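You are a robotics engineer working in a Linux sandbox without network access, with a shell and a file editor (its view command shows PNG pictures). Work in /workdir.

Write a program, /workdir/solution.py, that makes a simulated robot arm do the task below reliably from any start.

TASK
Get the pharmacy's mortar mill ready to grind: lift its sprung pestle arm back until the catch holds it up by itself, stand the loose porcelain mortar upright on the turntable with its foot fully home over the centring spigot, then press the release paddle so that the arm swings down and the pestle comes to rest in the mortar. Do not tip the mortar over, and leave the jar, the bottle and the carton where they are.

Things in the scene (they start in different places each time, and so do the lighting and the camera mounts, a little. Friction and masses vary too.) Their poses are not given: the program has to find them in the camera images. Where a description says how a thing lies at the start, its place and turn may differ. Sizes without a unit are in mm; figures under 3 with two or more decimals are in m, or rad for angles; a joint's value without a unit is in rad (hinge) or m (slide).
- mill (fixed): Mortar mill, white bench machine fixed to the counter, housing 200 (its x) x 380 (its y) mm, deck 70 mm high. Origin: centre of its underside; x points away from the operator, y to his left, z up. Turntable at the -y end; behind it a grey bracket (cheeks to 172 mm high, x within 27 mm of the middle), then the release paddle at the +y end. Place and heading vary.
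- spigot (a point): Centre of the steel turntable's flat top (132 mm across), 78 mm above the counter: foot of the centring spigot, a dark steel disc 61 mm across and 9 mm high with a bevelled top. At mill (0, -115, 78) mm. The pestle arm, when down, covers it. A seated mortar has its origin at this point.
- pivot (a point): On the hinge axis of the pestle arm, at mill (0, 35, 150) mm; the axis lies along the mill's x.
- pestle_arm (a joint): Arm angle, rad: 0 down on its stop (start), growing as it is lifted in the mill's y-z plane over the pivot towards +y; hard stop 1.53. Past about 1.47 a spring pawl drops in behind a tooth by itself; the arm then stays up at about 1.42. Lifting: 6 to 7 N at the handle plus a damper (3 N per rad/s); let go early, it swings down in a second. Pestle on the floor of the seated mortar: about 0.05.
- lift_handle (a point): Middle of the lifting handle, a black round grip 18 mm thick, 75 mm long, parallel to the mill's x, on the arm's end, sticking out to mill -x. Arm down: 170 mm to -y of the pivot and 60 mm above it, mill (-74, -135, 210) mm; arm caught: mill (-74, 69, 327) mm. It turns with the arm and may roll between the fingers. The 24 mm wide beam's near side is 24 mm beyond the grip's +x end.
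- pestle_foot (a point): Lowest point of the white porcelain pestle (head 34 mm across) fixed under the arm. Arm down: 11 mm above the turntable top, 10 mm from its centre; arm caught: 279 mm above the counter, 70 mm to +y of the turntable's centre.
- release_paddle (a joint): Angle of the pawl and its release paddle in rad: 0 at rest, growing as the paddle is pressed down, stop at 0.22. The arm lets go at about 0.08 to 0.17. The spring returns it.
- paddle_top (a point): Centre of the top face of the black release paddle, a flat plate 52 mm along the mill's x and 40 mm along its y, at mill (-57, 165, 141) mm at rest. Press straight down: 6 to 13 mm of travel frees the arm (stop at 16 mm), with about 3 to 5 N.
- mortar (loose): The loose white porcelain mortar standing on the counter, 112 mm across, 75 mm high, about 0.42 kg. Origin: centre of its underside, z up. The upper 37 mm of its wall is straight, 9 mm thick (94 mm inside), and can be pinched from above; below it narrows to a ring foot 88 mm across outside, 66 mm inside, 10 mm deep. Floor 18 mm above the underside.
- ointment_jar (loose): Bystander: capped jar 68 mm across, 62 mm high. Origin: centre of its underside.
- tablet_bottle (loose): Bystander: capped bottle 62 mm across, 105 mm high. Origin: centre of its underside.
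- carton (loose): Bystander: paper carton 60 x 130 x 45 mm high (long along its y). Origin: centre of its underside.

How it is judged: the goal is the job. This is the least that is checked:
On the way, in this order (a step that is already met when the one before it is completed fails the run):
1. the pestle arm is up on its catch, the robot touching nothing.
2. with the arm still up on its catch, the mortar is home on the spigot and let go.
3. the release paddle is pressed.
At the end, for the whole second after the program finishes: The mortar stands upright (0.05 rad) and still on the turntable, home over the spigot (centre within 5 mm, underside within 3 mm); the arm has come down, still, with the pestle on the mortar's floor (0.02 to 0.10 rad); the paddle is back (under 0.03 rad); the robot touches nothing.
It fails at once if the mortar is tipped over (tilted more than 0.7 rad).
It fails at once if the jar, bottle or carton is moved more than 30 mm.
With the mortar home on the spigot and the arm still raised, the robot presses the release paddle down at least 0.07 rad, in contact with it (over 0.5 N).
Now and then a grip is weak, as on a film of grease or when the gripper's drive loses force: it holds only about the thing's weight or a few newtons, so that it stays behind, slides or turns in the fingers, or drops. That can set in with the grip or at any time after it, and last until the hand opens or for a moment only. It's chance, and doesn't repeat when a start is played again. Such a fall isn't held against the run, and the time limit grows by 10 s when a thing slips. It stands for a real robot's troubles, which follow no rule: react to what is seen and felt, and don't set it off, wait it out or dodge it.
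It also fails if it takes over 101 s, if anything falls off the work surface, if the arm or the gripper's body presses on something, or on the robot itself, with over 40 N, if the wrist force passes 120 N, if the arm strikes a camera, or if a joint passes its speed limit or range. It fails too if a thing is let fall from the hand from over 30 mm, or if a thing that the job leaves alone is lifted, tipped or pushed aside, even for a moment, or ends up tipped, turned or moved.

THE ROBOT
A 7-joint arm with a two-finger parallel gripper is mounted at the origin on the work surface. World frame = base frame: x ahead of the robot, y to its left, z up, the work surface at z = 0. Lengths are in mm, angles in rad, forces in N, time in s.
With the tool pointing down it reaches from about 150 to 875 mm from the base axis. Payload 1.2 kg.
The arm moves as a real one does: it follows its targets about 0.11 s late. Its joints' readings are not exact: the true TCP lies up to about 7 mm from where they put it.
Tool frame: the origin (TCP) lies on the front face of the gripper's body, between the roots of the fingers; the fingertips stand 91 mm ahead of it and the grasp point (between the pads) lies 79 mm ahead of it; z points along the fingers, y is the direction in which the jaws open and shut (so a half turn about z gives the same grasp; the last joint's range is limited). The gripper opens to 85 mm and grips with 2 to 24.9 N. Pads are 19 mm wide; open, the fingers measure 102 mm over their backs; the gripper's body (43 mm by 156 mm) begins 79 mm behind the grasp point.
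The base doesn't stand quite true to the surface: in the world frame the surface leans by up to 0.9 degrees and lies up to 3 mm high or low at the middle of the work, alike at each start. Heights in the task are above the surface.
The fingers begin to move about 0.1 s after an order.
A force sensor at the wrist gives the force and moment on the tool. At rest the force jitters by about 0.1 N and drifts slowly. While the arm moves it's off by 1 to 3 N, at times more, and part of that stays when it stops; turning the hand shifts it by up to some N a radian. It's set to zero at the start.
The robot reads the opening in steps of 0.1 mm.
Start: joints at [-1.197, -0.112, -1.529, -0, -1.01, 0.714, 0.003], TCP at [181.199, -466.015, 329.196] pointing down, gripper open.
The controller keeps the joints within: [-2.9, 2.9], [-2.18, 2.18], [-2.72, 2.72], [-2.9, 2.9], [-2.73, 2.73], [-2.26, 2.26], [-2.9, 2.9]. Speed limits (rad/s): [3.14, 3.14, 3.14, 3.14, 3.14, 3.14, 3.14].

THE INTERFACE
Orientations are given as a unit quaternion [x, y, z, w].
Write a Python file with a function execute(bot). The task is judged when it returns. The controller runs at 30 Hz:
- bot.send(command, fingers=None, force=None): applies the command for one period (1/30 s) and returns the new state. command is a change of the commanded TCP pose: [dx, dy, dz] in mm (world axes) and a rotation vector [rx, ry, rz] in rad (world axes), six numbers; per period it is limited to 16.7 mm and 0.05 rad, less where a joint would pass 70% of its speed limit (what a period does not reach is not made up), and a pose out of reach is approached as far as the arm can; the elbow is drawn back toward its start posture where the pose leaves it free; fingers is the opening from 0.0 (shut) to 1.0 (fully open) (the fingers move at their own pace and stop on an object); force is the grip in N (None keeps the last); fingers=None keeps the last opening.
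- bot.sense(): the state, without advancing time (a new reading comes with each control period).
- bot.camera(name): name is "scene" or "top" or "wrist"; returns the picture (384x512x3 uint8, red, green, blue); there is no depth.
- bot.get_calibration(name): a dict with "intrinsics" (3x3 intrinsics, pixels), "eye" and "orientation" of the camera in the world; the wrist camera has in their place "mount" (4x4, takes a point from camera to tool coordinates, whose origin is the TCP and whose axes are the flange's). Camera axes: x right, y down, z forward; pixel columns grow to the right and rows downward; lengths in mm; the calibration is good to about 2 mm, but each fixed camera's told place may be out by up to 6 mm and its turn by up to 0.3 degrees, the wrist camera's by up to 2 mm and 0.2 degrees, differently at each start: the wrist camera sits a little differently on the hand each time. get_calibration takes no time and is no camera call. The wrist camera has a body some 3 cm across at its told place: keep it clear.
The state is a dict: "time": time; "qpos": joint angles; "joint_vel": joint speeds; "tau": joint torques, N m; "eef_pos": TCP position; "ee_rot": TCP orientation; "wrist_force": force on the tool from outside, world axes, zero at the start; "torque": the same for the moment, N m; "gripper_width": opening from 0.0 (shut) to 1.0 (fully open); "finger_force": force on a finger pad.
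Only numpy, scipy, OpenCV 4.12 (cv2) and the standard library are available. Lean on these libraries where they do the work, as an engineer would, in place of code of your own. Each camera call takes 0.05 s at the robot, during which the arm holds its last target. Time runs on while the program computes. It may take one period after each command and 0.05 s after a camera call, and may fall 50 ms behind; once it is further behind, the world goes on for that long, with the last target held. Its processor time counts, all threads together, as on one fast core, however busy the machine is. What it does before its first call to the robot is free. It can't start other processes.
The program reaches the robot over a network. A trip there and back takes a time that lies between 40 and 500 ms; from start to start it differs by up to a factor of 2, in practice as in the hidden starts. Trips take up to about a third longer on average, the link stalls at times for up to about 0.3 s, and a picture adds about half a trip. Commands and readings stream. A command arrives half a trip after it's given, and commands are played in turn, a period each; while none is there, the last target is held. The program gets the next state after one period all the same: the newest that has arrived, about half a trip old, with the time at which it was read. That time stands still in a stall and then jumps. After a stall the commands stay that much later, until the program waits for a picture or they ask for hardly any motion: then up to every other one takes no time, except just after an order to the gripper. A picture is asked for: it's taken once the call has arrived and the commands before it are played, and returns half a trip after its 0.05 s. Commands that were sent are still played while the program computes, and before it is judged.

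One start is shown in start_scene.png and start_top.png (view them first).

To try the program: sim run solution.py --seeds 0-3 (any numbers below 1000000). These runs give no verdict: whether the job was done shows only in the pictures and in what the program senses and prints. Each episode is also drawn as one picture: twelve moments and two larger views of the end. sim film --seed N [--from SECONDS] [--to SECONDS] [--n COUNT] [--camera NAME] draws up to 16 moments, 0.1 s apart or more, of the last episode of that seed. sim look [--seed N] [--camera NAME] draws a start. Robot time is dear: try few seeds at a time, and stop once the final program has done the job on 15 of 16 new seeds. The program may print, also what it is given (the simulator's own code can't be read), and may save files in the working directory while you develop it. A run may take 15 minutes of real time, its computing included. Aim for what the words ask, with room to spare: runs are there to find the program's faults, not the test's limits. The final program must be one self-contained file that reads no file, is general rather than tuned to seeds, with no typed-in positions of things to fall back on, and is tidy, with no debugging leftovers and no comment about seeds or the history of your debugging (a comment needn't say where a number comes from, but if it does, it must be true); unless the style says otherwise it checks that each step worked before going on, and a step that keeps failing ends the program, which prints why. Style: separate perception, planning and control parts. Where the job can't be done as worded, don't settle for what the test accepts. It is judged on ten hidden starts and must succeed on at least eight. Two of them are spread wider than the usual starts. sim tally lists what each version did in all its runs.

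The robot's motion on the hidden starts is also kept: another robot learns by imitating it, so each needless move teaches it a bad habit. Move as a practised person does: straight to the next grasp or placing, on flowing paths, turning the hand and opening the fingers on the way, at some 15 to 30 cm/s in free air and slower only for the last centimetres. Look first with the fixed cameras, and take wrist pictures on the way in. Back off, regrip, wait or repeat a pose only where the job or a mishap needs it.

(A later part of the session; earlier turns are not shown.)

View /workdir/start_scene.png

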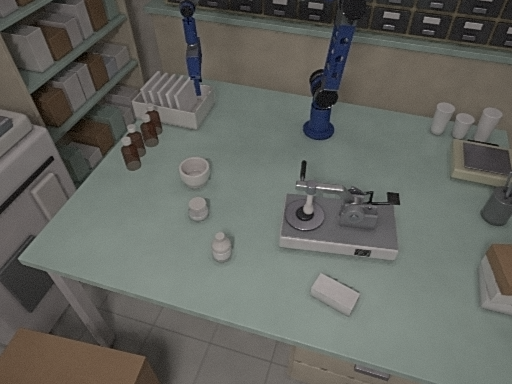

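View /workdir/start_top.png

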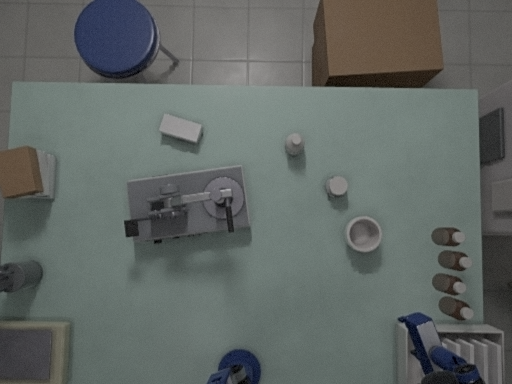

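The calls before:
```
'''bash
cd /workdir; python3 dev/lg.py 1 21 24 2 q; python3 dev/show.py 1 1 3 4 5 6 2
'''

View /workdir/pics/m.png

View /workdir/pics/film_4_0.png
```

```text
586 21.23 [517.2 -54.4 181.6] e [ 0.6 -1.1  2.1] [-5. -4.  2.] F [-3.9 -0.7 -0.2] T [0.06 0.11 0.02] w 36.1 0.0 [-0.09 -0.04 -1.6  -0.02 -0.96  0.64  0.35]
588 21.30 [517.2 -54.4 181.6] e [ 1.2 -1.7  1.9] [-5. -4.  0.] F [-4.1 -0.5 -0.2] T [0.06 0.11 0.03] w 36.1 0.0 [-0.09 -0.04 -1.6  -0.02 -0.96  0.64  0.35]
590 21.37 [517.2 -54.4 181.6] e [ 3.7 -4.1  1.5] [-5. -4. -6.] F [-4.1 -0.6 -0.2] T [0.07 0.12 0.03] w 36.1 0.0 [-0.09 -0.04 -1.6  -0.02 -0.96  0.64  0.35]
592 21.43 [517.2 -54.4 181.6] e [ 9.  -9.2  0.4] [ -5.  -4. -19.] F [-4.1 -0.9 -0.5] T [0.06 0.12 0.02] w 35.5 0.0 [-0.09 -0.04 -1.6  -0.02 -0.96  0.64  0.35]
594 21.51 [516.9 -53.7 182.7] e [ 17.3 -16.7  -0.3] [ -6.  -4. -38.] F [-4.2 -0.7 -1. ] T [0.06 0.1  0.03] w 28.9 0.0 [-0.09 -0.04 -1.6  -0.02 -0.96  0.64  0.35]
596 21.57 [516.2 -51.8 184.7] e [ 27.5 -25.5  -0.6] [ -6.  -8. -61.] F [-3.2 -0.8 -0.5] T [0.07 0.05 0.04] w 21.9 0.0 [-0.08 -0.05 -1.6  -0.02 -0.96  0.64  0.35]
598 21.63 [511.4 -47.1 186.1] e [ 34.8 -32.5  -1.7] [ -6.  -8. -79.] F [-3.4 -1.2 -0.5] T [0.07 0.07 0.03] w 13.3 0.0 [-0.07 -0.06 -1.61 -0.02 -0.96  0.63  0.35]
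600 21.70 [502.9 -39.4 187.3] e [ 38.6 -36.7  -3.1] [ -6.  -6. -91.] F [-4.4 -1.8 -0.4] T [0.08 0.08 0.02] w 4.8 0.0 [-0.06 -0.09 -1.63 -0.02 -0.97  0.63  0.34]
602 21.76 [494.  -30.7 189.1] e [ 42.  -39.9  -3.8] [  -6.   -6. -101.] F [-3.9 -0.6  0.3] T [0.07 0.1  0.03] w 1.4 0.0 [-0.04 -0.11 -1.65 -0.02 -0.98  0.63  0.34]
604 21.84 [479.4 -16.3 192.4] e [ 39.9 -37.5  -3.1] [ -5.  -6. -95.] F [-3.3 -0.8  0.3] T [0.06 0.13 0.04] w 0.4 0.0 [-0.01 -0.15 -1.67 -0.02 -1.    0.62  0.33]
606 21.91 [467.3  -4.4 195.1] e [ 40.1 -37.4  -2.9] [ -5.  -7. -96.] F [-4.5 -1.4  1.2] T [0.07 0.13 0.04] w 0.4 0.0 [ 0.01 -0.18 -1.7  -0.02 -1.01  0.62  0.32]
608 21.97 [456.6   6.1 197.5] e [ 41.6 -38.8  -3.1] [ -5.  -7. -99.] F [-5.3 -0.9  0.3] T [0.07 0.15 0.04] w 0.4 0.0 [ 0.03 -0.21 -1.72 -0.02 -1.03  0.61  0.32]
610 22.04 [442.7  19.6 200.5] e [ 39.6 -37.4  -2.6] [ -5.  -7. -97.] F [-5.  -1.5  0.3] T [0.07 0.14 0.03] w 0.4 0.0 [ 0.06 -0.25 -1.74 -0.02 -1.04  0.61  0.32]
612 22.10 [431.9  30.1 202.8] e [ 38.8 -39.6  -2.4] [  -4.   -8. -106.] F [-4.9 -2.3  0.8] T [0.07 0.15 0.03] w 0.4 0.0 [ 0.09 -0.28 -1.76 -0.02 -1.05  0.61  0.31]
614 22.15 [422.7  39.1 204.7] e [ 36.3 -44.5  -2. ] [  -4.   -9. -126.] F [-5.1 -1.4 -0.9] T [0.07 0.16 0.03] w 0.4 0.0 [ 0.11 -0.3  -1.77 -0.02 -1.07  0.61  0.31]
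616 22.15 [422.7  39.1 204.7] e [ 39.2 -59.6  -2.7] [  -4.   -9. -178.] F [-5.1 -1.4 -0.9] T [0.07 0.16 0.03] w 0.4 0.0 [ 0.11 -0.3  -1.77 -0.02 -1.07  0.61  0.31]
618 22.15 [422.7  39.1 204.7] e [ 38.8 -75.9  -2.9] [  -4.  -10. -237.] F [-5.1 -1.4 -0.9] T [0.07 0.16 0.03] w 0.4 0.0 [ 0.11 -0.3  -1.77 -0.02 -1.07  0.61  0.31]
620 22.37 [391.2  77.2 211.4] e [  5.1 -54.7   3.9] [   1.   -9. -192.] F [-6.1  0.8  0.2] T [-0.07  0.23  0.02] w 0.4 0.0 [ 0.21 -0.37 -1.81 -0.01 -1.1   0.61  0.3 ]
622 22.43 [390.5  77.2 211.1] e [  1.6 -71.9   3.9] [  -1.  -12. -256.] F [-5.3 -1.6  0.1] T [0.06 0.18 0.05] w 0.4 0.0 [ 0.22 -0.37 -1.81 -0.02 -1.1   0.61  0.31]
624 22.51 [390.3  76.9 210.3] e [ -1.6 -89.1   3.4] [  -8.  -18. -317.] F [-4.6 -6.4 -0.5] T [0.44 0.06 0.05] w 0.4 0.0 [ 0.22 -0.37 -1.81 -0.03 -1.1   0.6   0.31]
626 22.57 [387.7  87.3 210.4] e [ -7.8 -95.2   4. ] [  -5.  -18. -350.] F [-5.9 -2.9  0.9] T [0.13 0.16 0.05] w 0.4 0.0 [ 0.25 -0.37 -1.81 -0.02 -1.1   0.6   0.3 ]
628 22.64 [382.9 105.3 209.2] e [-17.4 -92.7   3.5] [  -3.   -8. -357.] F [-7.8 -3.1 -0.1] T [0.06 0.25 0.05] w 0.4 0.0 [ 0.29 -0.37 -1.81 -0.02 -1.1   0.61  0.28]
630 22.71 [384.  121.8 208.6] e [-22.5 -90.7   4. ] [  -3.   -9. -366.] F [-5.6 -2.8  0.3] T [0.08 0.2  0.04] w 0.4 0.0 [ 0.33 -0.35 -1.8  -0.02 -1.09  0.61  0.26]
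632 22.77 [386.9 136.9 208.4] e [-26.9 -89.4   5.2] [  -1.  -12. -382.] F [-6.6 -3.7  0.6] T [0.06 0.22 0.06] w 0.4 0.0 [ 0.36 -0.33 -1.79 -0.02 -1.08  0.61  0.24]
634 22.84 [390.5 156.1 208.2] e [-31.2 -83.3   6.3] [   1.  -14. -382.] F [-5.2 -3.1 -0.6] T [0.06 0.22 0.07] w 0.4 0.0 [ 0.4  -0.31 -1.77 -0.02 -1.07  0.61  0.2 ]
636 22.90 [393.  170.9 207.8] e [-36.7 -81.6   7.5] [   1.  -14. -397.] F [-6.7 -3.2  0. ] T [0.05 0.24 0.07] w 0.4 0.0 [ 0.43 -0.29 -1.75 -0.02 -1.06  0.62  0.17]
638 22.97 [396.8 187.9 207.2] e [-41.2 -77.5   8.5] [   2.  -13. -401.] F [-8.5 -3.6 -0.6] T [-0.    0.26  0.07] w 0.4 0.0 [ 0.46 -0.26 -1.73 -0.02 -1.05  0.62  0.14]
640 23.03 [402.2 202.9 206.4] e [-44.6 -74.2   9.2] [   2.  -14. -401.] F [-7.5 -4.4  0.2] T [0.04 0.27 0.07] w 0.4 0.0 [ 0.49 -0.23 -1.71 -0.02 -1.04  0.63  0.09]
642 23.10 [408.7 217.2 205.3] e [-48.4 -68.7  10.1] [   3.  -13. -395.] F [-7.6 -3.9  0.1] T [0.02 0.28 0.07] w 0.4 0.0 [ 0.51 -0.2  -1.69 -0.02 -1.02  0.63  0.04]
644 23.17 [416.2 230.7 203.9] e [-53.5 -59.9  11. ] [   3.  -13. -377.] F [-7.6 -4.7 -0.1] T [0.02 0.28 0.08] w 0.4 0.0 [ 0.52 -0.16 -1.66 -0.02 -1.01  0.64 -0.01]
646 23.24 [416.7 239.5 201.6] e [-67.6 -51.8  11.2] [ -15.    9. -361.] F [-19.  -12.2   3.5] T [0.14 0.97 0.85] w 0.4 0.0 [ 0.54 -0.13 -1.63 -0.02 -1.01  0.66 -0.06]
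648 23.30 [417.2 243.8 198.5] e [-83.1 -45.5  11. ] [ -33.   27. -376.] F [-29.3 -18.9   8.2] T [0.23 1.51 2.09] w 0.4 0.0 [ 0.55 -0.1  -1.61 -0.02 -1.01  0.67 -0.08]
top 0 0.158 [ 180.8 -465.3  326.9]
wrist 81 3.175 [441.4 -91.8 324.1]
top 360 12.808 [ 644.9 -266.9  212.9]
wrist 364 13.158 [ 644.7 -266.7  212.1]
wrist 499 17.883 [517.3 -55.7 235.9]
wrist 545 19.625 [519.  -53.3 212.2]
wrist 586 21.2 [518.  -52.9 260.6]
```

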